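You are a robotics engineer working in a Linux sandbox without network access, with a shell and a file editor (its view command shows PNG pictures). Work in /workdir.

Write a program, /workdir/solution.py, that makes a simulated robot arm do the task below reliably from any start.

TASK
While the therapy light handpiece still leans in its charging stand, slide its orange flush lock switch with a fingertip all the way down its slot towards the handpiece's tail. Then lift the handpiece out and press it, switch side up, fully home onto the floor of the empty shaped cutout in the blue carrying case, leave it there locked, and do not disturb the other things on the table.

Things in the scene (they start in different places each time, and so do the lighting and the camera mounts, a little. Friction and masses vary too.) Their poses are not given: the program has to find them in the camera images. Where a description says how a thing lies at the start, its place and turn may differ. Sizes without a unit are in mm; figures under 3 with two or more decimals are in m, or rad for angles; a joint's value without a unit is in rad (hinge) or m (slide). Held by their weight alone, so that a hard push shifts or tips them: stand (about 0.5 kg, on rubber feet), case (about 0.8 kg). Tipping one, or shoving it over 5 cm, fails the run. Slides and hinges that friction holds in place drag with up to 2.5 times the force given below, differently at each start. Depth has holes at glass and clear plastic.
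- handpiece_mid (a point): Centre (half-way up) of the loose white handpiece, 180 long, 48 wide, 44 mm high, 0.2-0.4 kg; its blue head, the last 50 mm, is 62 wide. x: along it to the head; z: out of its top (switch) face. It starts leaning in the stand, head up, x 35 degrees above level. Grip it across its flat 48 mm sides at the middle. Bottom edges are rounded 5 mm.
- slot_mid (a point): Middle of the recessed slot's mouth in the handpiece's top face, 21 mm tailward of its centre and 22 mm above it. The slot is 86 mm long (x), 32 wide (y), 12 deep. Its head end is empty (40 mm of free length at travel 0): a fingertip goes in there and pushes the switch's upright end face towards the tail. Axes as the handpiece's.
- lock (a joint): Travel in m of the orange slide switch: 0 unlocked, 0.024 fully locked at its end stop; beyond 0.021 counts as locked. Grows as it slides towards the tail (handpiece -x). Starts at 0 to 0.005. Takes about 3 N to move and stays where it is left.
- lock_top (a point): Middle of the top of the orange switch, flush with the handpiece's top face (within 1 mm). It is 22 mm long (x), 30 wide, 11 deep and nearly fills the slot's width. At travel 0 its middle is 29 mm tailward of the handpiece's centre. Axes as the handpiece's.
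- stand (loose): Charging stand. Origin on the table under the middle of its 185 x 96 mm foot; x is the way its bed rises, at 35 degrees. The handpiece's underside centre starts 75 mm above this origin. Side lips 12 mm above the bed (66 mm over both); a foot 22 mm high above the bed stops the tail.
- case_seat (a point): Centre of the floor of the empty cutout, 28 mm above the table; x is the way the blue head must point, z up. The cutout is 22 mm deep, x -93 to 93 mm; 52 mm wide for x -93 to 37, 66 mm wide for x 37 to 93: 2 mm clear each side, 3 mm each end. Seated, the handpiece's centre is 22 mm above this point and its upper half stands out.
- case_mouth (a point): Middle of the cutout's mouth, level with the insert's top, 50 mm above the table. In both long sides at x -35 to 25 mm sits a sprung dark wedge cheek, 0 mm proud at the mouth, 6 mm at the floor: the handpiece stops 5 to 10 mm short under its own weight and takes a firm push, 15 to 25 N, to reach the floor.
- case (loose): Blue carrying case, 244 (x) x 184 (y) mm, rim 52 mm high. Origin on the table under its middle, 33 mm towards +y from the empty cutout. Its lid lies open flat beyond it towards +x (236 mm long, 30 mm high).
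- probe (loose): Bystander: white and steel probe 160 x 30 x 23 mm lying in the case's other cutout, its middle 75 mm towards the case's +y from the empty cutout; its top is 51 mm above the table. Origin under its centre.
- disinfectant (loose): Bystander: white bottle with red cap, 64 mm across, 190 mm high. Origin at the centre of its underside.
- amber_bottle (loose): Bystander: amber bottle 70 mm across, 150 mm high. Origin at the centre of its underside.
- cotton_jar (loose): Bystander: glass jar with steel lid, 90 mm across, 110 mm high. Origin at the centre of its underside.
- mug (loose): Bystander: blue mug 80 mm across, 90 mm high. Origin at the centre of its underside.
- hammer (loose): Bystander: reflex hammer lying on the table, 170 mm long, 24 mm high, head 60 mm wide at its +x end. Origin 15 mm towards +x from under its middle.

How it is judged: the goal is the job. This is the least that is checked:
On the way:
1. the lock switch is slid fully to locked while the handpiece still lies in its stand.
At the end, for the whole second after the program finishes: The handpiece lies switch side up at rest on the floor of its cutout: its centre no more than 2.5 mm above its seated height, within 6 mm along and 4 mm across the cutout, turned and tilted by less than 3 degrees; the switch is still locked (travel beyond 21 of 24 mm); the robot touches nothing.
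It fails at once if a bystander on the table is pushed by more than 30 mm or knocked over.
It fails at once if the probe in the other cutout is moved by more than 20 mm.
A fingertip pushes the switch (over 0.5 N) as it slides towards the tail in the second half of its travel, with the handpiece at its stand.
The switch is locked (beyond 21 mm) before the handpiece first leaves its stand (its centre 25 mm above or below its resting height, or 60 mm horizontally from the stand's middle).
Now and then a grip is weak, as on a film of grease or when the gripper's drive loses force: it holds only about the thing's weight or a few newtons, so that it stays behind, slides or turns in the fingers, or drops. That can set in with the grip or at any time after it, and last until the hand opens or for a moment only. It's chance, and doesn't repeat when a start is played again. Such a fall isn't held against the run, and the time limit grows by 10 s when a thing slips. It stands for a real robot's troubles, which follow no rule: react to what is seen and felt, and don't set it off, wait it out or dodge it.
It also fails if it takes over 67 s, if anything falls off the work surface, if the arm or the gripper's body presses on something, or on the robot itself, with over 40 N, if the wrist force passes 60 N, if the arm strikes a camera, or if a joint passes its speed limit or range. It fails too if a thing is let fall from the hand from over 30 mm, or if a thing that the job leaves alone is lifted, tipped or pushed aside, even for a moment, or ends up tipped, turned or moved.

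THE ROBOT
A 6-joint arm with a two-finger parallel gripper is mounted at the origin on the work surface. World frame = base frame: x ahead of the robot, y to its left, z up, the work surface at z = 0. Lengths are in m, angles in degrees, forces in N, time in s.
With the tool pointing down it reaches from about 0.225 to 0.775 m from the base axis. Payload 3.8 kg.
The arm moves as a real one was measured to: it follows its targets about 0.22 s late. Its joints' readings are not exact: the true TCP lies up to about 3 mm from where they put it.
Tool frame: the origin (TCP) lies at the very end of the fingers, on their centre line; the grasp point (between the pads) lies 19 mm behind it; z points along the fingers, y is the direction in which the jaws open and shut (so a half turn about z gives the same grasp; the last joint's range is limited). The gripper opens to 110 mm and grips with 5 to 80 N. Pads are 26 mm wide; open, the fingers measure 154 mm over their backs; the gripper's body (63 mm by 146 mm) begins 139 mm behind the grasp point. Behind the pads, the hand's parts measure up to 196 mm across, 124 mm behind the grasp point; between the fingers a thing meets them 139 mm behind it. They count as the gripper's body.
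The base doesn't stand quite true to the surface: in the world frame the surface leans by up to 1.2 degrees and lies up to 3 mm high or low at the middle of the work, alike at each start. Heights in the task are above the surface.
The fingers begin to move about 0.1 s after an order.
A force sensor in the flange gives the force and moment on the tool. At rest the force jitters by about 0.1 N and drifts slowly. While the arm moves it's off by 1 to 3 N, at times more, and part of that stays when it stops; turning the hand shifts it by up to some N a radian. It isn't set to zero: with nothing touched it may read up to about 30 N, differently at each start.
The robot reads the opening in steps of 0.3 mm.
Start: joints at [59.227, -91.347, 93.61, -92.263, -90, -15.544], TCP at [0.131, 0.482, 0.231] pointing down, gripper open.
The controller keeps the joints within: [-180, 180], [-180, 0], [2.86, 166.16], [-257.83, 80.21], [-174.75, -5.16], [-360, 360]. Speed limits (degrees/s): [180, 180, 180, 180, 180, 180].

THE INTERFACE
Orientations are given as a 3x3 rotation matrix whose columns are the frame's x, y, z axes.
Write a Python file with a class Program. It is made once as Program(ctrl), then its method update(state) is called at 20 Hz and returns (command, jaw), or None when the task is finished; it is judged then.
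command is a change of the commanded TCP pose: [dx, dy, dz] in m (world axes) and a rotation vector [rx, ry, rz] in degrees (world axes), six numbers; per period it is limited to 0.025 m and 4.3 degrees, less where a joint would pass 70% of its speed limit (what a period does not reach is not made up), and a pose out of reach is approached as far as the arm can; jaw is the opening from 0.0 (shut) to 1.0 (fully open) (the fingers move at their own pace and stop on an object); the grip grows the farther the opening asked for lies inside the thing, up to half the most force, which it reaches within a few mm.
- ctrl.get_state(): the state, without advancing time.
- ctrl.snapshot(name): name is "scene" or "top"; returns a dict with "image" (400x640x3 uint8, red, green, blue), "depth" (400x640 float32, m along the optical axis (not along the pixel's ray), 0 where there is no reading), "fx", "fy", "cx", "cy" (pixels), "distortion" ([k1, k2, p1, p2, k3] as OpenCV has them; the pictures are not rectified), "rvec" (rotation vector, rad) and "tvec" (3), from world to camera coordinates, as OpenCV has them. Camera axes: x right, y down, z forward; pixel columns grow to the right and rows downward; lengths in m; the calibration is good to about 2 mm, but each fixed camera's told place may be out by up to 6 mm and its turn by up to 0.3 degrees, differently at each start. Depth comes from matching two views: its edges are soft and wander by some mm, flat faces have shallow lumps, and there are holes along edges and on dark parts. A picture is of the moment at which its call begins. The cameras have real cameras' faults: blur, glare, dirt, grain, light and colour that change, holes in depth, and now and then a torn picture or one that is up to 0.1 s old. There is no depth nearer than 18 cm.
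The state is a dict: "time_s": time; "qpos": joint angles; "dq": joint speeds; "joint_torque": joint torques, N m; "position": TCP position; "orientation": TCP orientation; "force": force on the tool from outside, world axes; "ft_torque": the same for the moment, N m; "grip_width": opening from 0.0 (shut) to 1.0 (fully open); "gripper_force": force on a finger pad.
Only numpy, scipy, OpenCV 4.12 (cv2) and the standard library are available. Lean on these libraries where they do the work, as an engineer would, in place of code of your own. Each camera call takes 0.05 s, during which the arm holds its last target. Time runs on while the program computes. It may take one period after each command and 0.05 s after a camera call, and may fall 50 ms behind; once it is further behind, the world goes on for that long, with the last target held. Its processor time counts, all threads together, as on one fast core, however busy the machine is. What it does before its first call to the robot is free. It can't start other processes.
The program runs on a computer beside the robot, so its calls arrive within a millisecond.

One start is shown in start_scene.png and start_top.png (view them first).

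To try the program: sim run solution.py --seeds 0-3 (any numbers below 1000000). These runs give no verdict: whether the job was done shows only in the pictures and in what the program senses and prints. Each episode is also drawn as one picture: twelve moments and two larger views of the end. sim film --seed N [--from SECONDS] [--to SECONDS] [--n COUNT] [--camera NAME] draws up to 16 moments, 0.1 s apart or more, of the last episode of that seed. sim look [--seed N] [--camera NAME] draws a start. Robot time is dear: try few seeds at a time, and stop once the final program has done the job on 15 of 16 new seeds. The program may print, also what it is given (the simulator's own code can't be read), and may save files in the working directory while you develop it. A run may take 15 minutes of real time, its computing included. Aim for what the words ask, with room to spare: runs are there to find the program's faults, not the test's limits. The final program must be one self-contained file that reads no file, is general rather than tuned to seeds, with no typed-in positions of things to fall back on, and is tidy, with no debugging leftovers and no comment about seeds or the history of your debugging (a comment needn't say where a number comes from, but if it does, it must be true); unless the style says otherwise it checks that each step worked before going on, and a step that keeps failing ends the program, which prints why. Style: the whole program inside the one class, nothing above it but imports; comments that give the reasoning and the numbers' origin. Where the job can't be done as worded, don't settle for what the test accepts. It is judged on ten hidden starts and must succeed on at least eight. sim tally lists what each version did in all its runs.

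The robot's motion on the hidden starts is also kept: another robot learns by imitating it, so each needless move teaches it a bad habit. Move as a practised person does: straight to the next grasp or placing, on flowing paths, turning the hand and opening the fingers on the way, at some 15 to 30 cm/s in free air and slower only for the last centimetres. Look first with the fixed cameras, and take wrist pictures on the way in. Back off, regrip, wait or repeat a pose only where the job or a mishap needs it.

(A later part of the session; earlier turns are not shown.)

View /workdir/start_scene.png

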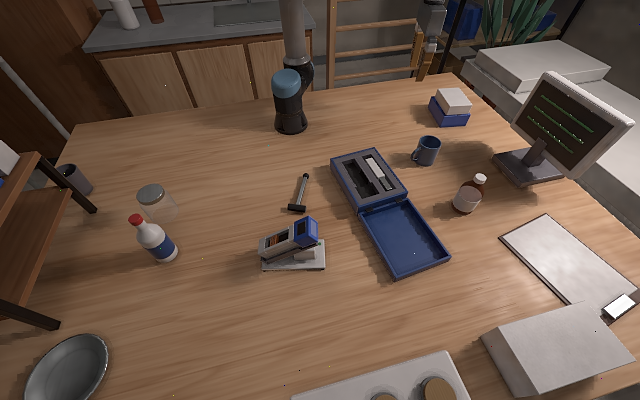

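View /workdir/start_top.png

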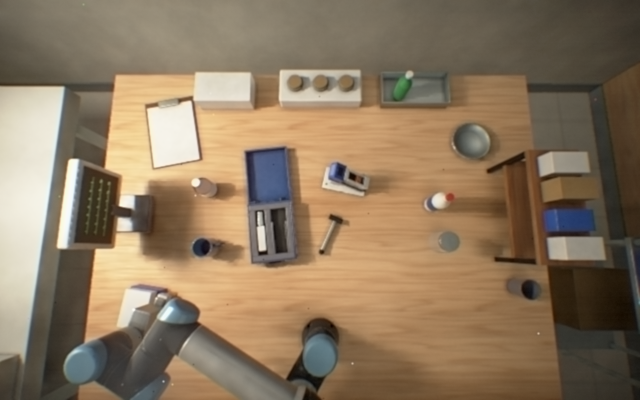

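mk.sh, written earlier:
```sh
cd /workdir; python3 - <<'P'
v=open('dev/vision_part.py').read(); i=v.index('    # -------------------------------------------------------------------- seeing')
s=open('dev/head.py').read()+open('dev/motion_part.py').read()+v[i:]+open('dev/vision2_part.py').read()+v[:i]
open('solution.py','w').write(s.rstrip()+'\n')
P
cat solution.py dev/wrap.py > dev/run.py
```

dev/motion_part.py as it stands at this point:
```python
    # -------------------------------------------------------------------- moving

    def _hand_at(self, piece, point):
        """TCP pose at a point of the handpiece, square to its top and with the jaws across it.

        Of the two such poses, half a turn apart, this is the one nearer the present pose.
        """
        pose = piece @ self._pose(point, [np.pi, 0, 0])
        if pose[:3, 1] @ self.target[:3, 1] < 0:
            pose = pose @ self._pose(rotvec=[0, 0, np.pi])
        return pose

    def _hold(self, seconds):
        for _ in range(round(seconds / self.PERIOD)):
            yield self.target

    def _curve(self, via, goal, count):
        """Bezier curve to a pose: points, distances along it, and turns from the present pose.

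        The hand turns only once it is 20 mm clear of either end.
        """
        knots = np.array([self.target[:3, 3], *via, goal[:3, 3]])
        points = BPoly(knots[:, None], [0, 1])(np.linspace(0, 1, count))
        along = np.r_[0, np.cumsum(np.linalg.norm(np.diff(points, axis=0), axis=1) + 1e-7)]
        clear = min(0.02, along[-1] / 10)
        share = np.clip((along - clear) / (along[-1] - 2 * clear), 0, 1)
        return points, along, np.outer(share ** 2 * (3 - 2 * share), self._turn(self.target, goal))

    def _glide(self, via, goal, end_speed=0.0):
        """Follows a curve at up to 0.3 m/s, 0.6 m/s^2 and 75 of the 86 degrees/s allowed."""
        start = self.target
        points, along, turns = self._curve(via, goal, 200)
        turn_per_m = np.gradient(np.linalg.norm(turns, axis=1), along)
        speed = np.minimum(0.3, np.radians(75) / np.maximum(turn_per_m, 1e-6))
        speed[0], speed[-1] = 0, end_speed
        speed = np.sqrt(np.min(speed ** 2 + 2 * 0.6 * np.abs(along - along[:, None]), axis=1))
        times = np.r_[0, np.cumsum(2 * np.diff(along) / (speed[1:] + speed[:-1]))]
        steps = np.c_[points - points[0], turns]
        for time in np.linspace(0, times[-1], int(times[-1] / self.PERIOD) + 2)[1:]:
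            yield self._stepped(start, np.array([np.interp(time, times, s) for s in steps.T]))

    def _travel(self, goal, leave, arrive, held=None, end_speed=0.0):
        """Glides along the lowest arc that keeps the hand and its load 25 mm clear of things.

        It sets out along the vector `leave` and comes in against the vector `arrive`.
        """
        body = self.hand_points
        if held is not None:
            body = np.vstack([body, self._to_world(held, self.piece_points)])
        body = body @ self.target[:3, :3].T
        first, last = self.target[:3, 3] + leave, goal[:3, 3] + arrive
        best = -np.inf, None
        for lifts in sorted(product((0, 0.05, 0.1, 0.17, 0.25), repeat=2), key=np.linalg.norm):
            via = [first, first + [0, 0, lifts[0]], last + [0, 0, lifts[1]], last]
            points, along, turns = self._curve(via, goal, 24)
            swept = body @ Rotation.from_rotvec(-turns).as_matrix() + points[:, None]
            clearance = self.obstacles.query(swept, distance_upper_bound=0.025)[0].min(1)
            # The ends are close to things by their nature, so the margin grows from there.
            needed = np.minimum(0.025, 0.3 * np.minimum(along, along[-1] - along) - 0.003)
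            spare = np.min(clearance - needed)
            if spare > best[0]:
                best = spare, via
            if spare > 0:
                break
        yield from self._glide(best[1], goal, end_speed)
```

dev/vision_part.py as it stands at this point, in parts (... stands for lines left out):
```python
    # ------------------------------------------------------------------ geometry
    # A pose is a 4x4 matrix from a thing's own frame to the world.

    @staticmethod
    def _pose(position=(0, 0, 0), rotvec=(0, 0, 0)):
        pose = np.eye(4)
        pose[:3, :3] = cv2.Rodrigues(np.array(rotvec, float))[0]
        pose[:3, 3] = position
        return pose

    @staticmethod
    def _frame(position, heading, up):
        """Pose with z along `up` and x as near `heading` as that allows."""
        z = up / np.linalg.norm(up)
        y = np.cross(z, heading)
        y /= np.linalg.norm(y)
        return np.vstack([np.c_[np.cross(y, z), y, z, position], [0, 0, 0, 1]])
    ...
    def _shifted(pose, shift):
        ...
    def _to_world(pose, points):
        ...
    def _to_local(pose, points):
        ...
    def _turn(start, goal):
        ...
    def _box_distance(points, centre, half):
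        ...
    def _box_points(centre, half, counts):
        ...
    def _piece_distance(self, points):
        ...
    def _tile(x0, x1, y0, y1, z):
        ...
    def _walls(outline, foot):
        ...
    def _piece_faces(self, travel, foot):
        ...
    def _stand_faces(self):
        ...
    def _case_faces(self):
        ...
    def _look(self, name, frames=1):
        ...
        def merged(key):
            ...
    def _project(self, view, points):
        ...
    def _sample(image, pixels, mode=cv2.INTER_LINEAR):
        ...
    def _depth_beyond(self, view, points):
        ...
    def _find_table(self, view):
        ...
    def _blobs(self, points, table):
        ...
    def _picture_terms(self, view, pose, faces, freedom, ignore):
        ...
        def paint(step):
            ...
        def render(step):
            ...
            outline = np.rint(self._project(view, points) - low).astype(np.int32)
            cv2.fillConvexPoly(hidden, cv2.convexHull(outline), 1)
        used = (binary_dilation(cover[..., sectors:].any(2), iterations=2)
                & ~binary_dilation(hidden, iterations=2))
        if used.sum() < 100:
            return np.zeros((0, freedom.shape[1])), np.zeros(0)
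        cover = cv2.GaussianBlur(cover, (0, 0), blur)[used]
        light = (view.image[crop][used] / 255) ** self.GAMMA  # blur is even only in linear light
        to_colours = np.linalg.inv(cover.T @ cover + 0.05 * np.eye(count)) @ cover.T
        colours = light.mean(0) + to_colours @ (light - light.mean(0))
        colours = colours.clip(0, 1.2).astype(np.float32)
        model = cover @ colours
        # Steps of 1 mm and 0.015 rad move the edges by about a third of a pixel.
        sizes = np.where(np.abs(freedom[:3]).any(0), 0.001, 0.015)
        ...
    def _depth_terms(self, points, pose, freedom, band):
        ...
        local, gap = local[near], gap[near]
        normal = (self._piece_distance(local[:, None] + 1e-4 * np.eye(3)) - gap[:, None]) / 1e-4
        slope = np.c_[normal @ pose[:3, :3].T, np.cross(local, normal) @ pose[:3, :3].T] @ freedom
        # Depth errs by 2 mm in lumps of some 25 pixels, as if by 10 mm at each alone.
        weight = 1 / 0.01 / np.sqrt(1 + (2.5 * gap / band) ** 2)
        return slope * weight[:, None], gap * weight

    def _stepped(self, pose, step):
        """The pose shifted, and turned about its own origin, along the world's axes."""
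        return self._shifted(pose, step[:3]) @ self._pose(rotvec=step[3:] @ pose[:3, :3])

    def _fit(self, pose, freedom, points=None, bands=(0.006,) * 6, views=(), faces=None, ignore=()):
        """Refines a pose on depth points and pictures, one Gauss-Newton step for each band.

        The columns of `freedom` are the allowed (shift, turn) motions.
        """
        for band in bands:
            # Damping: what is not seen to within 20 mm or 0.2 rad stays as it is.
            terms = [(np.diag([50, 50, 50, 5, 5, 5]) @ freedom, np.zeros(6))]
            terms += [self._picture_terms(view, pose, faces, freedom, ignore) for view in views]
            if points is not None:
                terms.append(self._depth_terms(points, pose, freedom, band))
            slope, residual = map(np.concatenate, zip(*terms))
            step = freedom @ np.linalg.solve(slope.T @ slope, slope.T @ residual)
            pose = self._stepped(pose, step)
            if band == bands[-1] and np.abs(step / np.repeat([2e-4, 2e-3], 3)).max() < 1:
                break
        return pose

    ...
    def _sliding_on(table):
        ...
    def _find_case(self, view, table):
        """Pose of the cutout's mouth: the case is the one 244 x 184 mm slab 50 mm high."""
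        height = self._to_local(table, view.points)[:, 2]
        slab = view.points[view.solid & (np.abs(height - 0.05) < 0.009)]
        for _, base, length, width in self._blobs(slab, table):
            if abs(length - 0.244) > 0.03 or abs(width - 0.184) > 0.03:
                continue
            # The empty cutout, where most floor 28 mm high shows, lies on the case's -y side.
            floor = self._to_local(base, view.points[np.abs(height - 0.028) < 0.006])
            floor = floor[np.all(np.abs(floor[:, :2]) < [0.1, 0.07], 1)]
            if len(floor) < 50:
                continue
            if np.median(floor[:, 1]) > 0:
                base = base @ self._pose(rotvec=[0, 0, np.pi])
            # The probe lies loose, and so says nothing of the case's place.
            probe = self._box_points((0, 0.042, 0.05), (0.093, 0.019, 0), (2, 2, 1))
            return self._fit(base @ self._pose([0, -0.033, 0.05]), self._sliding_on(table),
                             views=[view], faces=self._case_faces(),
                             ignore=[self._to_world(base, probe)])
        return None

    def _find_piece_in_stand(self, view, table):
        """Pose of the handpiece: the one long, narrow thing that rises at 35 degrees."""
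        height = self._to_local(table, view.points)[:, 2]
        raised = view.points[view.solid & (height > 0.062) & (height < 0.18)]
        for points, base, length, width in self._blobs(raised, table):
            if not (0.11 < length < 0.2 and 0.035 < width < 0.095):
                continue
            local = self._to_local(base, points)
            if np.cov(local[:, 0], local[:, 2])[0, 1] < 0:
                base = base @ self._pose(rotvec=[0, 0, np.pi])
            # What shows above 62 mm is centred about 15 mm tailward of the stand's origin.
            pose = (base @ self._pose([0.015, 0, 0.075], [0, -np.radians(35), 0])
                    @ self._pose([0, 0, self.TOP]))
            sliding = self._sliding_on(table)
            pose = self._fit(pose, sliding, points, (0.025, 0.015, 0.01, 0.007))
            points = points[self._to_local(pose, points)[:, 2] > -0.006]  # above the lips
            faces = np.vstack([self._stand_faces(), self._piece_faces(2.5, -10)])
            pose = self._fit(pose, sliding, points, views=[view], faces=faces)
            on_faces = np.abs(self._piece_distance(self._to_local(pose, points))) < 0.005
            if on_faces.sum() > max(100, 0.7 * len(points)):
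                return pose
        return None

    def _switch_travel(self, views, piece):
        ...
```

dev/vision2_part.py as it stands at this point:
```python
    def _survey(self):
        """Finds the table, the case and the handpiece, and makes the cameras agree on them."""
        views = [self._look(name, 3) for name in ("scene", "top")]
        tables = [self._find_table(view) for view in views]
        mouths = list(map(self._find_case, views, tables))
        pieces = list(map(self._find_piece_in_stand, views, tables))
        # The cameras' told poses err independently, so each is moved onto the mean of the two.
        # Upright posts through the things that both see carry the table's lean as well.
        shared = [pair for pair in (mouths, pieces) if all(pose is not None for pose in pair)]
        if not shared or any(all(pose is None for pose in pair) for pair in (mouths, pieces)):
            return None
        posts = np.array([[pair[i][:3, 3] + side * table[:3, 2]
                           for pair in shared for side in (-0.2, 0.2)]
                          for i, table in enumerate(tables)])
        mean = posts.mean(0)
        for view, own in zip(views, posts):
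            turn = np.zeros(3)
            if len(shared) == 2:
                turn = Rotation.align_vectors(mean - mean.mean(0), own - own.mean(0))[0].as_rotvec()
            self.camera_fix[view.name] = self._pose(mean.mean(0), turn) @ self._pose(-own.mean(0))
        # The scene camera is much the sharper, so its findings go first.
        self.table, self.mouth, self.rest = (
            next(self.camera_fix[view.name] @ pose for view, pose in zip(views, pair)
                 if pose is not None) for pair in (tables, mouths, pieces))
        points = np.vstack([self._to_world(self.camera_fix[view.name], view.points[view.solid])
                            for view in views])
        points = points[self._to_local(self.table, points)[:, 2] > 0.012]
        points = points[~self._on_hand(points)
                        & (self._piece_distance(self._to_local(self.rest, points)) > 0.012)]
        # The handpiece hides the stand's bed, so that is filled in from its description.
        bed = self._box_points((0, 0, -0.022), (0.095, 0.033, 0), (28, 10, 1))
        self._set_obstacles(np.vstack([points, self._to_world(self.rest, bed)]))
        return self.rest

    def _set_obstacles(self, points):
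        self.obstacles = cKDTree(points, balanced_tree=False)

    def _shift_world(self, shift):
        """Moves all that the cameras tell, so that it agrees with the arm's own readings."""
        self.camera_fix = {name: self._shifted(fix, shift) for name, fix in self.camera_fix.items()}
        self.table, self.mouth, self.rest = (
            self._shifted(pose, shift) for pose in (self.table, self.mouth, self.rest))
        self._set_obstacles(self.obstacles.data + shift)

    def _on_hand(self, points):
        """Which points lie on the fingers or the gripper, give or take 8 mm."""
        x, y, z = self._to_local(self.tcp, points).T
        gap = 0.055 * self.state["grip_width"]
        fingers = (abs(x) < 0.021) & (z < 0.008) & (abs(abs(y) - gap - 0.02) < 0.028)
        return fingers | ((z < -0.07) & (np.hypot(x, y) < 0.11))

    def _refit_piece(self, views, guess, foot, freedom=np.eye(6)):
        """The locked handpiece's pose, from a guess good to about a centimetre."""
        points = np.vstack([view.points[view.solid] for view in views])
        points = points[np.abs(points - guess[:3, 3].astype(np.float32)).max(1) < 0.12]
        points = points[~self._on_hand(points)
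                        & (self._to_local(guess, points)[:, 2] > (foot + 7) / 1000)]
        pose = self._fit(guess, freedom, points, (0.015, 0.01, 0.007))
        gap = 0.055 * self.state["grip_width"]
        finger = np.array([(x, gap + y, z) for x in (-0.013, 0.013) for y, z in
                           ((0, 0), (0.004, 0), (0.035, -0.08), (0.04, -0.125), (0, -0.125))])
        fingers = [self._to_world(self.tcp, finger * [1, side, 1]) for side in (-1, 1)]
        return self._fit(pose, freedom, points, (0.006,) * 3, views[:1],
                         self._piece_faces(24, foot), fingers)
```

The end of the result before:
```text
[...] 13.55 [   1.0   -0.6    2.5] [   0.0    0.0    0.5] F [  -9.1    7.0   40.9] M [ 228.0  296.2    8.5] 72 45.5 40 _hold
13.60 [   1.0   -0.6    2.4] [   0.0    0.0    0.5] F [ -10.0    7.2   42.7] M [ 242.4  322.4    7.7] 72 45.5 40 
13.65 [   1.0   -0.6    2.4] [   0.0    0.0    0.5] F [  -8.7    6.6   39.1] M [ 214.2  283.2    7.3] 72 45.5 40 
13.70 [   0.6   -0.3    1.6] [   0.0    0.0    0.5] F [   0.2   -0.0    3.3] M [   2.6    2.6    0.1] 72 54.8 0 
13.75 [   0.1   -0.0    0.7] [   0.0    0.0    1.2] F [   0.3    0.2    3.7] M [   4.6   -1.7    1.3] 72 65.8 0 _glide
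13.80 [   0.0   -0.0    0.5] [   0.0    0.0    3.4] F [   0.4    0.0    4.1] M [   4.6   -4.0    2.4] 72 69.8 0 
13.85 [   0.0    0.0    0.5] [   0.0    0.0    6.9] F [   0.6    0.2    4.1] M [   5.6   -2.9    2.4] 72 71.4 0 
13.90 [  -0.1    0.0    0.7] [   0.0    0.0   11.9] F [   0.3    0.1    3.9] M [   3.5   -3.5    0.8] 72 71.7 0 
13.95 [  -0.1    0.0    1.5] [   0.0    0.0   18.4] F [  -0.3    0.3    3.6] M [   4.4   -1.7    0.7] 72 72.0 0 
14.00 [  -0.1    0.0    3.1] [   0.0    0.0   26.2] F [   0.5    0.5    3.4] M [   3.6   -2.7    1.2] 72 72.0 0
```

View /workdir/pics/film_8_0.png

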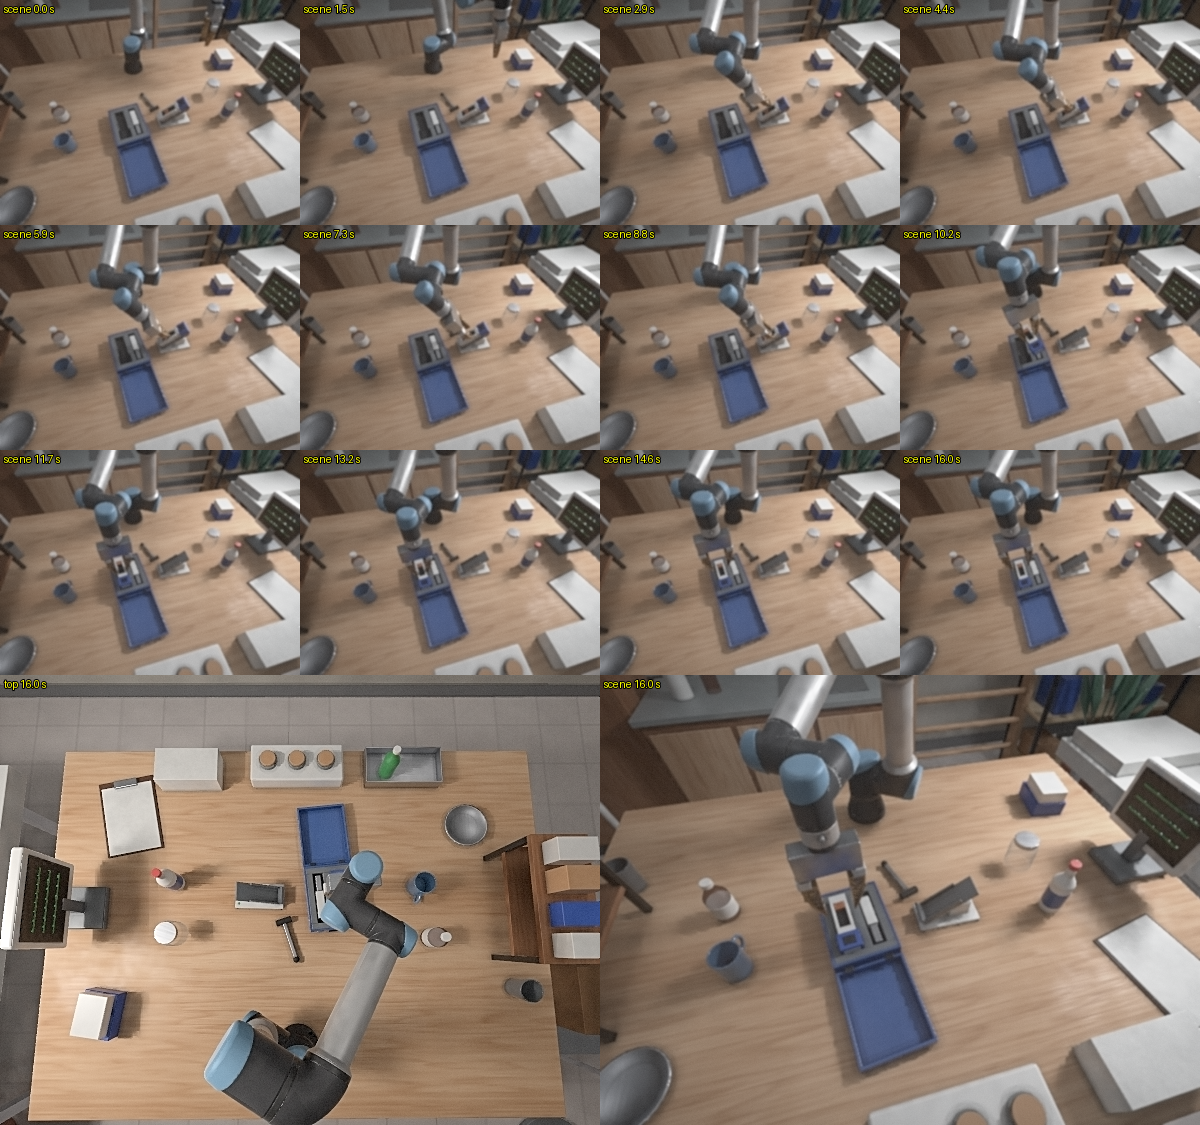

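```bash
cd /workdir; cat > dev/head.py <<'E'
from collections import deque
from itertools import product
from types import SimpleNamespace

import cv2
import numpy as np
from scipy.interpolate import BPoly
from scipy.linalg import block_diag
from scipy.ndimage import binary_dilation
from scipy.spatial import cKDTree
from scipy.spatial.transform import Rotation


class Program:
    """Locks the handpiece's switch in the stand, then presses the handpiece into its case.

    The cameras place things to a few mm, which is enough for the shut fingertips to enter the
    slot. The slot's floor and the switch's end stop then tell by touch where the handpiece is,
    and one picture above the cutout lines it up with the 2 mm of clearance there.

    Steps are generators that yield one TCP target per period. A pose is a 4x4 matrix from a
    thing's own frame to the world. Units are m, rad, N and s unless stated, and sizes are those
    of the task's description unless said to be measured.
    """

    PERIOD = 0.05
    # The handpiece in its own frame: its top face, and boxes as (centre, half sizes).
    TOP = 0.022
    BODY = (0, 0, 0), (0.090, 0.024, 0.022)
    HEAD = (0.065, 0, 0), (0.025, 0.031, 0.022)
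    SLOT = (-0.021, 0, 0.022), (0.043, 0.016, 0.012)
    SLOT_FLOOR = 0.010
    # The locked switch's end face is at x = -42 mm, and the TCP half a pad (13 mm) from it.
    LOCKED_TCP = -0.029
    # The wide head puts the centre of volume 6 mm headward; held there, the handpiece balances.
    BALANCE = 0.006
    # Fingertips this far above its centre stay as far above the insert when it is seated.
    GRIP_HEIGHT = 0.005
    STROKE = 0.110
    # Up to 25 N for the cheeks, up to 4 N of weight that the hand is relieved of, 4 N to spare.
    PRESS_FORCE = 33.0
    # Each camera's blur in pixels, judged from its pictures.
    BLUR = {"scene": 0.5, "top": 1.1}

    class Failure(Exception):
        """The job cannot go on; the message says why."""

    class Mishap(Exception):
        """A step went wrong in a way that a fresh look and a fresh grip may mend."""

    def __init__(self, ctrl):
        cv2.setNumThreads(1)
        self.ctrl = ctrl
        self.state = self.tcp = self.target = None
        self.opening = self.STROKE
        self.forces = deque(maxlen=5)
        self.rays, self.camera_fix = {}, {}
        # Poses of the table, of the cutout's mouth (which is also the seated handpiece's pose)
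        # and of the handpiece resting in its stand; and the points of everything else.
        self.table = self.mouth = self.rest = self.obstacles = None
        self.piece_points = np.vstack([self._box_points(*self.BODY, (10, 3, 2)),
                                       self._box_points(*self.HEAD, (3, 4, 2))])
        # Fingertips, finger roots and the gripper's body, in the tool frame.
        self.hand_points = np.vstack([
            self._box_points((0, 0, -0.025), (0.013, 0.045, 0.025), (2, 5, 3)),
            self._box_points((0, 0, -0.100), (0.013, 0.075, 0.025), (2, 7, 3)),
            self._box_points((0, 0, -0.185), (0.032, 0.080, 0.042), (3, 7, 3))])
        self.steps = self._job()

    def update(self, state):
        self.state = state
        self.tcp = np.vstack([np.c_[state["orientation"], state["position"]], [0, 0, 0, 1]])
        self.forces.append(np.array(state["force"]))
        if self.target is None:
            self.target = self.tcp
        try:
            goal = next(self.steps)
        except StopIteration:
            return None
        except self.Failure as reason:
            print(f"Stopped: {reason}.")
            return None
        # The controller drops what passes 25 mm or 4.3 degrees, so stay just inside that.
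        step = np.r_[(goal - self.target)[:3, 3], self._turn(self.target, goal)]
        step /= max(1, np.linalg.norm(step[:3]) / 0.024, np.linalg.norm(step[3:]) / np.radians(4.2))
        self.target = self._stepped(self.target, step)
        return np.r_[step[:3], np.degrees(step[3:])], self.opening / self.STROKE

    # ------------------------------------------------------------------- the job

    def _job(self):
        if not any(self._survey() for _ in range(3)):
            raise self.Failure("the cameras do not show the case and the handpiece in its stand")
        yield from self._lock_switch()
        piece = self.rest
        for _ in range(6):
            try:
                expected = yield from self._handle(piece)
            except self.Mishap as mishap:
                print(f"Mishap: {mishap}.")
                expected = None
            yield from self._let_go()
            piece, views = yield from self._locate_piece(expected)
            # The job allows 2.5 mm; a handpiece that the cheeks hold up is 5 mm or more short.
            if self._height_in_cutout(piece) < 0.002:
                travel = self._switch_travel(views, piece)
                if travel is not None and travel < 0.019:  # 21 mm, less the reading's error
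                    raise self.Failure("the handpiece is seated, but its switch looks unlocked")
                print("Done: the handpiece is seated and locked.")
                return
        raise self.Failure("the handpiece is still not seated after six grips")

    def _handle(self, piece):
        """Does with one grip what the handpiece's pose calls for; gives where it should end up."""
        if abs(piece[2, 0]) > np.sin(np.radians(60)):
            raise self.Failure("the handpiece stands on end, where the hand cannot take it")
        if piece[2, 2] < np.cos(np.radians(55)):
            yield from self._roll_over(piece)
            return None
        held = yield from self._grasp(piece, 0.048, (self.BALANCE, 0.02, -0.015, -0.035))
        if self._height_in_cutout(piece) > 0.014:
            held = yield from self._bring_over_cutout(held)
        for _ in range(3):
            if (yield from self._press_home(held)):
                return self.mouth
            print("Mishap: the handpiece caught on the cutout's rim.")
            held = yield from self._bring_over_cutout(held, recheck_case=True)
        raise self.Mishap("the handpiece does not enter the cutout")

    def _lock_switch(self):
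        """Slides the switch to its end stop; ends with the fingertips just above the slot."""
        self.opening = 0.0
        x, _, z = self.rest[:3, :3].T
        # The slot is free from x = -20 to 22 mm or so: the pads have 8 mm to either end.
        yield from self._travel(self._hand_at(self.rest, (0.001, 0, self.TOP + 0.005)),
                                leave=0, arrive=0.06 * z, end_speed=0.025)
        for entry in (0.001, 0.008, -0.006, 0.001):
            if self._gap(self._hand_at(self.rest, (entry, 0, self.TOP + 0.005))) > 0.001:
                yield from self._leave_slot(entry)
            floor = yield from self._feel_slot_floor()
            if floor is None:
                print("Mishap: the fingertips missed the slot.")
                continue
            stop, slid = yield from self._push_switch(entry, floor)
            felt = (stop - self.LOCKED_TCP) * x + (floor - self.SLOT_FLOOR) * z
            # It starts at 0 to 5 of 24 mm, so a full stroke is 19 mm at least, less the 1 mm
            # that a period covers. After a shorter one, only a picture can tell.
            if slid > 0.018:
                self._shift_world(felt)
                yield from self._leave_slot(self.BALANCE)
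                return
            yield from self._leave_slot(0.02)
            yield from self._settle()
            travel = self._switch_travel([self._look(name, 3) for name in self.BLUR], self.rest)
            if travel is not None and travel > 0.022:
                self._shift_world(felt)
                return
            print("Mishap: the switch stopped short.")
        yield from self._leave_slot(0)
        raise self.Failure("the switch could not be slid to its end stop")

    def _feel_slot_floor(self):
        """Lowers the fingertips; gives the height of the slot's floor, None if they miss it."""
        z = self.rest[:3, 2]
        while (asked := self._to_local(self.rest, self.target[:3, 3])[2]) > -0.002:
            # The arm runs on after a touch, by about 1 N for each mm/s as measured.
            speed = 0.03 if asked > self.SLOT_FLOOR + 0.005 else 0.01
            yield self._shifted(self.target, -z * speed * self.PERIOD)
            push = (self.forces[-1] - self.forces[0]) @ z
            if push > (1 if self.state["gripper_force"] > 0.5 else 4):
                height = self._to_local(self.rest, self.tcp[:3, 3])[2]
                yield self._at_tcp(0.002 * z)
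                return height if height < (self.SLOT_FLOOR + self.TOP) / 2 else None
        return None

    def _push_switch(self, entry, floor):
        """Pushes tailward to the end stop; gives the TCP's x there and how far the switch slid.

        The switch drags with up to 7.5 N and not much more would shift the stand, so the stop
        is met slowly and known by a small rise over the drag felt so far.
        """
        x = self.rest[:3, 0]
        zero = np.mean(list(self.forces)[:2], 0)  # from before the floor was touched
        asked, met, drags = entry, None, []
        while asked > self.LOCKED_TCP - 0.016:
            earliest_stop = self.LOCKED_TCP if met is None else met - 0.019
            asked -= (0.025 if asked > earliest_stop + 0.002 else 0.01) * self.PERIOD
            yield self._hand_at(self.rest, (asked, 0, floor + 0.0025))
            at = self._to_local(self.rest, self.tcp[:3, 3])[0]
            push = (self.forces[-1] - zero) @ x
            if push > 14 or (len(drags) > 6 and push > np.median(drags) + 2.5):
                break
            if push > 1.5 and self.state["gripper_force"] > 0.3 and at < entry - 0.001:
                met = at if met is None else met
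                drags.append(push)
                if met - at > 0.026:  # more than the whole travel: the stand is giving way
                    break
        yield self._at_tcp(0.001 * x)
        return at, met - at if met is not None and push > 1.5 else 0.0

    def _leave_slot(self, x):
        """Lifts the fingertips out of the slot, to 9 mm above the handpiece's top at `x`."""
        start = self._to_local(self.rest, self.target[:3, 3])[0]
        bend = self._to_world(self.rest, (0.8 * start + 0.2 * x, 0, self.TOP + 0.009))
        yield from self._glide([bend], self._hand_at(self.rest, (x, 0, self.TOP + 0.009)))

    def _grasp(self, piece, width, places):
        """Grips across the frame's y at the first x in `places` that has room for the fingers.

        Gives the pose of `piece` in the tool frame.
        """
        def room(choice):
            fingers = self._fingers(self._hand_at(piece, (choice[1], 0, self.GRIP_HEIGHT)),
                                    width + choice[0])
            return min(self.obstacles.query(fingers)[0].min(), 0.007)

        spare, x = max(product((0.024, 0.012), places), key=room)
        goal = self._hand_at(piece, (x, 0, self.GRIP_HEIGHT))
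        self.opening = width + spare
        if self._gap(goal) < 0.04:
            # From just above, the fingers need a start on the arm to be open in time.
            yield from self._hold(0.15)
            approach = self._glide([], goal)
        else:
            approach = self._travel(goal, leave=0, arrive=0.07 * piece[:3, 2])
        if not (yield from self._guarded(approach)):
            raise self.Mishap("the fingers met something on the way to the handpiece")
        yield from self._hold(0.1)
        # The last 10 mm close at 40 mm/s, so that the pads centre it without a knock.
        for self.opening in width + np.arange(0.010, -0.005, -0.002):
            yield self.target
        self.opening = width - 0.018  # full force, and room to close further if it is lost
        yield from self._hold(0.2)
        if abs(self._width() - width) > 0.006:
            raise self.Mishap("the fingers did not close on the handpiece's sides")
        return np.linalg.inv(goal) @ piece

    def _carry(self, piece, held):
        """Takes the held handpiece to a pose, or as far as it goes without a bump."""
        up = self.table[:3, 2]
        goal = piece @ np.linalg.inv(held)
        if self._gap(goal) < 0.04 and abs(self._turn(self.target, goal) @ up) < 0.1:
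            way = self._glide([self.target[:3, 3] + up * max((goal - self.target)[:3, 3] @ up, 0)],
                              goal)
        else:
            # Half-way between up and square off the bed leaves both the bed and its foot.
            way = self._travel(goal, 0.025 * (up - self.target[:3, 2]), 0.03 * up, held)
        yield from self._guarded(way, holding=True)
        yield from self._guarded(self._settle(), holding=True)

    def _bring_over_cutout(self, held, recheck_case=False):
        """Carries the handpiece to 20 mm above the cutout; gives its pose in the hand as seen."""
        for _ in range(3):
            hover = self.mouth @ self._pose([0, 0, self.TOP + 0.02])
            yield from self._carry(hover, held)
            view = self._look("scene")
            piece = self._find_piece_in_hand(view, self.tcp @ held)
            # A surprise may be a torn picture: three frames decide.
            if piece is None or np.linalg.norm((piece - self.tcp @ held)[:2, 3]) > 0.005:
                view = self._look("scene", 3)
                piece = self._find_piece_in_hand(view, self.tcp @ held)
            if piece is None:
                print("The held handpiece does not show clearly: going in by touch.")
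                return held
            held = np.linalg.inv(self.tcp) @ piece
            if recheck_case:
                self.mouth = self._refit_case(view, self.mouth, piece)
            if (np.linalg.norm(self._turn(piece, hover)) < np.radians(3)
                    and np.linalg.norm((piece - hover)[:2, 3]) < 0.015):
                break
            print("Mishap: the handpiece has shifted in the fingers.")
        return held

    def _press_home(self, held):
        """Lowers the handpiece into the cutout and presses; False if it catches on the rim."""
        up = self.mouth[:3, 2]

        def height(hand):
            return self._to_local(self.mouth, (hand @ held)[:3, 3])[2]

        zero = np.mean(self.forces, 0)
        if height(self.target) > self.TOP + 0.003:
            entry = self.mouth @ self._pose([0, 0, self.TOP + 0.002]) @ np.linalg.inv(held)
            bend = entry[:3, 3] + up * (height(self.target) - height(entry)) * 0.7
            yield from self._guarded(self._glide([bend], entry, 0.025), holding=True)
        # Arm and pads give by some mm under the full force; 12 mm means that the grip slides.
        while height(self.target) > -0.012:
            self._check_grip()
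            force = self.forces[-1] - zero
            push = force @ up
            # The cheeks take hold in the last 10 mm; resistance well above that is the rim.
            caught = push > 12 and height(self.tcp) > 0.015
            if caught or push > self.PRESS_FORCE:
                yield self._at_tcp(0.0005 * up)
                return not caught
            # Give way to side forces above the sensor's error, slowly enough for the arm's lag.
            side = force - push * up
            give = np.clip(0.0006 * (side - np.clip(side, -1.5, 1.5)), -0.005, 0.005)
            speed = np.interp(push, (2, 5, 20, 30), (0.025, 0.012, 0.010, 0.004))
            yield self._shifted(self.target, (give - speed * up) * self.PERIOD)
        raise self.Mishap("the handpiece slid in the fingers under the push")

    def _roll_over(self, piece):
        """Gives a fallen handpiece a quarter turn towards switch side up, on free table.

        It is set on its long edge at 55 degrees, past its tipping point of about 45, and sinks
        onto its next face as the fingers draw out.
        """
        quarters = max((1, 2, 3), key=lambda n: self._rolled(piece, n * np.pi / 2)[2, 2])
        # At x = 20 mm the pads reach past the slot's end, onto solid top face.
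        held = yield from self._grasp(self._rolled(piece, quarters * np.pi / 2),
                                      0.048 if quarters == 2 else 0.044, (0.02,))
        roll = np.radians(55) * (1 if quarters == 1 else -1)
        yield from self._carry(self._free_place(held, roll), held)
        up = self.table[:3, 2]
        zero = np.mean(self.forces, 0)
        for _ in range(40):
            yield self._shifted(self.target, -up * 0.012 * self.PERIOD)
            if (self.forces[-1] - zero) @ up > 3:
                break
        else:
            raise self.Failure("the table was not felt under the handpiece")
        yield self._at_tcp(0)
        self.opening = self._width() + 0.012
        yield from self._hold(0.25)
        back = -0.05 * self.target[:3, 2]
        upright = self._frame(self.target[:3, 3] + back + 0.08 * up, self.target[:3, 0], -up)
        yield from self._glide([], self._shifted(self.target, 0.6 * back))
        yield from self._glide([], upright)

    def _free_place(self, held, roll):
        """The nearest pose, 10 mm above free table, for setting the handpiece down rolled."""
        landing = self._box_points((0, 0, -0.025), (0.1, 0.06, 0), (9, 6, 1))
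        wrist = self._box_points((0, 0, -0.3), (0.06, 0.06, 0.07), (4, 4, 4))
        hand_points = np.vstack([self.hand_points, wrist])
        choices = []
        # The hand leans sideways and a little towards the base, as the wrist's range allows.
        for radius, bearing, lean in product(np.arange(0.3, 0.66, 0.05), np.arange(-0.9, 0.91, 0.15),
                                             np.radians((-110, 110))):
            spot = self._to_local(self.table, radius * np.r_[np.cos(bearing), np.sin(bearing), 0])
            level = self.table @ self._pose([*spot[:2], 0.042],
                                            [0, 0, bearing + lean + np.sign(roll) * np.pi / 2])
            place = self._rolled(level, roll)
            hand = place @ np.linalg.inv(held)
            points = np.vstack([self._to_world(level, landing), self._to_world(hand, hand_points)])
            room = min(self.obstacles.query(points, distance_upper_bound=0.03)[0].min(), 0.03)
            effort = self._gap(hand) + 0.2 * np.linalg.norm(self._turn(self.target, hand))
            choices.append((effort - 100 * room, place))
        return min(choices, key=lambda choice: choice[0])[1]

    def _let_go(self):
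        """Opens the fingers if they hold anything, and draws the hand back out of the way."""
        if self.state["gripper_force"] > 0.3:
            self.opening = min(self._width() + 0.024, self.STROKE)
            yield from self._hold(0.1)
        if self.target[2, 3] < 0.15:
            yield from self._glide([], self.target @ self._pose([0, 0, -0.07]))
        yield from self._settle()

    def _locate_piece(self, expected):
        """Finds the handpiece after letting go; gives its pose and the views that show it."""
        if expected is not None:
            views = [self._look("scene", 3)]
            points = self._points_near(views, expected, 0.007)  # above the insert
            piece = self._refit_piece(views[0], points, expected, np.eye(6), 0)
            if self._explains(piece, points) and self._height_in_cutout(piece) < 0.014:
                return piece, views
        for attempt in range(3):
            if attempt:
                # The arm may be hiding it: draw in towards the base, then swing aside.
                bearing = np.arctan2(self.tcp[1, 3], self.tcp[0, 3])
                bearing -= (attempt - 1) * np.copysign(0.8, bearing)
                aside = self._frame([0.32 * np.cos(bearing), 0.32 * np.sin(bearing), 0.28],
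                                    self.target[:3, 0], -self.table[:3, 2])
                yield from self._travel(aside, leave=0.03 * self.table[:3, 2], arrive=0)
                yield from self._settle()
            views = [self._look(name, 3) for name in self.BLUR]
            piece = self._find_loose_piece(views)
            if piece is not None:
                self.mouth = self._refit_case(views[0], self.mouth, piece)
                return piece, views
        raise self.Failure("the handpiece is nowhere to be seen")

    def _height_in_cutout(self, piece):
        """Height above the seat; infinite unless the handpiece is lined up with the cutout."""
        x, y, z = self._to_local(self.mouth, piece[:3, 3])
        turn = np.linalg.norm(self._turn(self.mouth, piece))
        return z if abs(x) < 0.006 and abs(y) < 0.004 and turn < np.radians(6) else np.inf

    def _width(self):
        return self.state["grip_width"] * self.STROKE

    def _check_grip(self):
        if self._width() < 0.038:  # no side of the handpiece is under 44 mm
            raise self.Mishap("the handpiece slipped out of the fingers")

E
python3 - <<'E'
s=open('dev/motion_part.py').read()
s=s.replace('''    def _curve(''','''    def _settle(self):
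        """Waits, for at most a second, until the lagging arm is within 1.5 mm of its target."""
        for _ in range(20):
            if self._gap(self.tcp) < 0.0015:
                return
            yield self.target

    def _gap(self, pose):
        return np.linalg.norm((pose - self.target)[:3, 3])

    def _at_tcp(self, shift):
        """The target drawn back to where the arm has got, which stops it soonest, plus a shift."""
        return self._shifted(self.target, (self.tcp - self.target)[:3, 3] + shift)

    def _guarded(self, move, holding=False):
        """Runs a move; stops and gives False at a jump in force beyond weight and sensor error."""
        for goal in move:
            yield goal
            if holding:
                self._check_grip()
            jump = self.forces[-1] - self.forces[-3]
            heading = (self.target - self.tcp)[:3, 3]
            if -jump @ heading > 12 * np.linalg.norm(heading):
                yield self._at_tcp(0)
                while self._gap(self.tcp) > 0.005:
                    yield self._at_tcp(0)
                return False
        return True

    def _curve(''',1)
s=s.replace('''        speed = np.sqrt(np.min(speed ** 2 + 2 * 0.6 * np.abs(along - along[:, None]), axis=1))''','''        # It gathers speed at 0.6 m/s^2 and brakes at 0.35, so that the lagging arm comes in true.
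        ahead = along - along[:, None]
        speed = np.sqrt(np.min(speed ** 2 + 2 * np.maximum(0.35 * ahead, -0.6 * ahead), axis=1))''').replace("0.3 m/s, 0.6 m/s^2 and 75","0.3 m/s and 75")
open('dev/motion_part.py','w').write(s)

s=open('dev/vision_part.py').read()
s=s.replace("    # A pose is a 4x4 matrix from a thing's own frame to the world.\n","")
s=s.replace("** self.GAMMA","** 2.2")
a=s.index("            # The probe lies loose"); b=s.index("    def _find_piece_in_stand")
s=s[:a]+'''            return self._refit_case(view, base @ self._pose([0, -0.033, 0.05]))
        return None

    def _refit_case(self, view, mouth, piece=None):
        # The probe lies loose, and so says nothing of the case's place.
        probe = self._box_points((0, 0.075, 0), (0.093, 0.019, 0), (2, 2, 1))
        ignore = [self._to_world(mouth, probe)]
        if piece is not None:
            ignore += [self._to_world(piece, self.piece_points),
                       *self._fingers(self.tcp, self._width())]
        return self._fit(mouth, self._sliding_on(mouth), view=view, faces=self._case_faces(),
                         ignore=ignore)

'''+s[b:]
s=s.replace("views=[view], faces","view=view, faces").replace("views=(), faces=None, ignore=()):","view=None, faces=None,\n             ignore=()):")
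s=s.replace("            terms += [self._picture_terms(view, pose, faces, freedom, ignore) for view in views]\n","            if view is not None:\n                terms.append(self._picture_terms(view, pose, faces, freedom, ignore))\n").replace("depth points and pictures","depth points and a picture")
s=s.replace('''            on_faces = np.abs(self._piece_distance(self._to_local(pose, points))) < 0.005
            if on_faces.sum() > max(100, 0.7 * len(points)):''','''            if self._explains(pose, points):''')
a=s.index("    def _stepped"); b=s.index("    def _fit(")
st=s[a:b]; s=s[:a]+s[b:]
s=s.replace("    @staticmethod\n    def _to_world",st+'''    def _rolled(self, pose, angle):
        return pose @ self._pose(rotvec=[angle, 0, 0])

    @staticmethod
    def _to_world''')
open('dev/vision_part.py','w').write(s)

s=open('dev/vision2_part.py').read()
s=s.replace('for name in ("scene", "top")','for name in self.BLUR').replace("            return None\n        posts","            return False\n        posts").replace("        return self.rest\n","        return True\n")
s=s.replace('''        mean = posts.mean(0)
''','''        mean = posts.mean(0)
        # Amid the work the table is within 3 mm of z = 0, which is as good as the cameras know.
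        middle = mean.mean(0)
        level = middle[2] - np.mean([self._to_local(table, middle)[2] for table in tables])
        if len(shared) == 2:
            mean[:, 2] += np.clip(level / 2, -0.003, 0.003) - level
''')
s=s.replace('''        points = np.vstack([self._to_world(self.camera_fix[view.name], view.points[view.solid])
                            for view in views])''','''        # Low down, points at jumps in depth are kept too: thin rims consist of nothing else.
        points = np.vstack([self._to_world(self.camera_fix[view.name],
                                           view.points[view.solid | (view.points[:, 2] < 0.06)])
                            for view in views])''')
a=s.index("    def _on_hand")
s=s[:a]+'''    def _fingers(self, hand, opening):
        """Points that outline each of the two wedge-shaped fingers, as judged from pictures."""
        side = np.array([(x, opening / 2 + back * min(0.003 + 0.42 * z, 0.04), -z)
                         for x, back, z in product((-0.013, 0, 0.013), (0, 1),
                                                   np.linspace(0, 0.125, 11))])
        return np.array([self._to_world(hand, side * [1, sign, 1]) for sign in (-1, 1)])

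    def _on_hand(self, points):
        """Which points lie on the fingers or the gripper, give or take 8 mm."""
        x, y, z = self._to_local(self.tcp, points).T
        fingers = (abs(x) < 0.021) & (z < 0.008) & (abs(abs(y) - self._width() / 2 - 0.02) < 0.028)
        return fingers | ((z < -0.11) & (np.hypot(x, y) < 0.11))

    def _points_near(self, views, piece, lowest):
        """Depth points around the handpiece, above `lowest` in its frame and off the hand."""
        points = np.vstack([view.points[view.solid] for view in views])
        x, y, z = self._to_local(piece, points).T
        points = points[(abs(x) < 0.11) & (abs(y) < 0.04) & (z > lowest) & (z < 0.08)]
        return points[~self._on_hand(points)]

    def _explains(self, piece, points, share=0.7):
        """Whether enough of the points lie on the faces of a handpiece in this pose."""
        on_faces = np.abs(self._piece_distance(self._to_local(piece, points))) < 0.005
        return on_faces.sum() > max(100, share * len(points))

    def _refit_piece(self, view, points, guess, freedom, foot):
        """The locked handpiece's pose, from a guess good to about a centimetre."""
        pose = self._fit(guess, freedom, points, (0.015, 0.01, 0.007))
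        if self._to_local(pose, view.pose[:3, 3])[2] < 0.2:  # the painted side does not show
            return pose
        return self._fit(pose, freedom, points, (0.006,) * 3, view, self._piece_faces(24, foot),
                         self._fingers(self.tcp, self._width()))

    def _find_piece_in_hand(self, view, guess):
        """Between flat pads the handpiece can only have slid, or turned about the jaws' axis."""
        points = self._points_near([view], guess, -0.08)
        points = points[self._to_local(self.mouth, points)[:, 2] > 0.01]
        freedom = block_diag(np.eye(3), guess[:3, 1:2])
        for pitch in (0, 0.3, -0.3, 0.6, -0.6):
            pose = self._fit(guess @ self._pose(rotvec=[0, pitch, 0]), freedom, points, (0.02,) * 2)
            pose = self._refit_piece(view, points, pose, freedom, -20)
            if self._explains(pose, points):
                # Under 1.5 degrees the arm knows the tilt better than the camera does.
                if np.linalg.norm(self._turn(guess, pose)) < np.radians(1.5):
                    pose[:3, :3] = guess[:3, :3]
                return pose
        return None

    def _find_loose_piece(self, views):
        """Pose of the handpiece however it lies: it is what the first look does not account for."""
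        points = np.vstack([view.points[view.solid] for view in views])
        red = np.concatenate([view.colours[view.solid, 0] for view in views])
        height = self._to_local(self.table, points)[:, 2]
        new = np.flatnonzero((height > 0.016) & (height < 0.19))
        new = new[~self._on_hand(points[new])
                  & np.isinf(self.obstacles.query(points[new], distance_upper_bound=0.007)[0])]
        points, red = points[new], red[new]

        def likeness(pose):
            """Shape hardly tells the faces apart, but the head and the slot are dark in red."""
            local = self._to_local(pose, points)
            gap = self._piece_distance(local)
            white = (local[:, 0] < 0.04) & (self._box_distance(local, *self.SLOT) > 0.003)
            near = np.abs(gap) < 0.006
            if len(np.unique(white[near])) < 2:
                return 0
            agreement = np.corrcoef(white[near], red[near])[0, 1]
            return np.exp(-(gap / 0.003) ** 2).sum() * (1 + agreement)

        for blob, *_ in sorted(self._blobs(points, self.table), key=lambda blob: -len(blob[0]))[:2]:
            blob = blob.astype(float)
            axis = np.linalg.eigh(np.cov(blob.T))[1][:, -1]
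            # The faces that show lie about 15 mm above the centre.
            up = np.array([0, 0, 1]) - axis[2] * axis
            starts = [self._rolled(self._frame(blob.mean(0) - 0.015 * up, sign * axis, up), roll)
                      for sign in (1, -1) for roll in np.arange(8) * np.pi / 4]
            pose = max((self._fit(start, np.eye(6), blob[::3], (0.03, 0.02, 0.012, 0.008, 0.006))
                        for start in starts), key=likeness)
            pose = self._refit_piece(views[0], points, pose, np.eye(6), 0)
            # With an end hidden, its place along its length would be a guess.
            local = self._to_local(pose, points)
            along = local[np.abs(self._piece_distance(local)) < 0.005, 0]
            if self._explains(pose, blob, 0.6) and np.ptp(along) > 0.16:
                return pose
        return None

'''
open('dev/vision2_part.py','w').write(s)
E
cat >> dev/wrap.py <<'E'
    def _d(s,a,b):
        if b is None: return None
        d=np.linalg.inv(a)@b; return d[:3,3]*1e3,np.degrees(s._turn(np.eye(4),d))
    def _shift_world(s,sh): s.mark('felt world',sh*1e3,'local',sh@s.rest[:3,:3]*1e3,'rest',s.rest[:2,3],'%.0f'%np.degrees(np.arctan2(s.rest[1,0],s.rest[0,0])),'case',s.mouth[:2,3]); super()._shift_world(sh)
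    def _push_switch(s,*a):
        r=yield from super()._push_switch(*a); s.mark('slid %.1f'%(r[1]*1e3)); return r
    def _find_piece_in_hand(s,v,g):
        r=super()._find_piece_in_hand(v,g); s.mark('inhand',*(s._d(g,r) or [None])); return r
    def _locate_piece(s,e):
        r=yield from super()._locate_piece(e); s.mark('located',*s._d(s.mouth,r[0]),'up',r[0][2,:3],s._switch_travel(r[1],r[0])); return r
E
sh dev/mk.sh; sim run dev/run.py --seeds 1-4
```

```text
seed 1: stopped at 0.30 s: the program stopped with an error, or used up its computing time (0.3 s)
  peaks (forces smoothed over 0.04 s; joint_speed as a share of its limit): {'wrist_N': 0.03, 'joint_speed': 0.0}
  printed:
    Traceback (most recent call last):
      File "/workdir/dev/run.py", line 1008, in update
        s.log.append((st,s.target,s.jaw,getattr(s,'rest',None),getattr(s,'mouth',None),'>'.join(names[1:])))
                                  ^^^^^
    AttributeError: 'Program' object has no attribute 'jaw'
seed 2: stopped at 0.30 s: the program stopped with an error, or used up its computing time (0.3 s)
  peaks (forces smoothed over 0.04 s; joint_speed as a share of its limit): {'wrist_N': 0.03, 'joint_speed': 0.0}
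  printed:
    Traceback (most recent call last):
      File "/workdir/dev/run.py", line 1008, in update
        s.log.append((st,s.target,s.jaw,getattr(s,'rest',None),getattr(s,'mouth',None),'>'.join(names[1:])))
                                  ^^^^^
    AttributeError: 'Program' object has no attribute 'jaw'
seed 3: stopped at 0.30 s: the program stopped with an error, or used up its computing time (0.3 s)
  peaks (forces smoothed over 0.04 s; joint_speed as a share of its limit): {'wrist_N': 0.03, 'joint_speed': 0.0}
  printed:
    Traceback (most recent call last):
      File "/workdir/dev/run.py", line 1008, in update
        s.log.append((st,s.target,s.jaw,getattr(s,'rest',None),getattr(s,'mouth',None),'>'.join(names[1:])))
                                  ^^^^^
    AttributeError: 'Program' object has no attribute 'jaw'
seed 4: stopped at 0.30 s: the program stopped with an error, or used up its computing time (0.3 s)
  peaks (forces smoothed over 0.04 s; joint_speed as a share of its limit): {'wrist_N': 0.03, 'joint_speed': 0.0}
  printed:
    Traceback (most recent call last):
      File "/workdir/dev/run.py", line 1008, in update
        s.log.append((st,s.target,s.jaw,getattr(s,'rest',None),getattr(s,'mouth',None),'>'.join(names[1:])))
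                                  ^^^^^
    AttributeError: 'Program' object has no attribute 'jaw'
4 run
```

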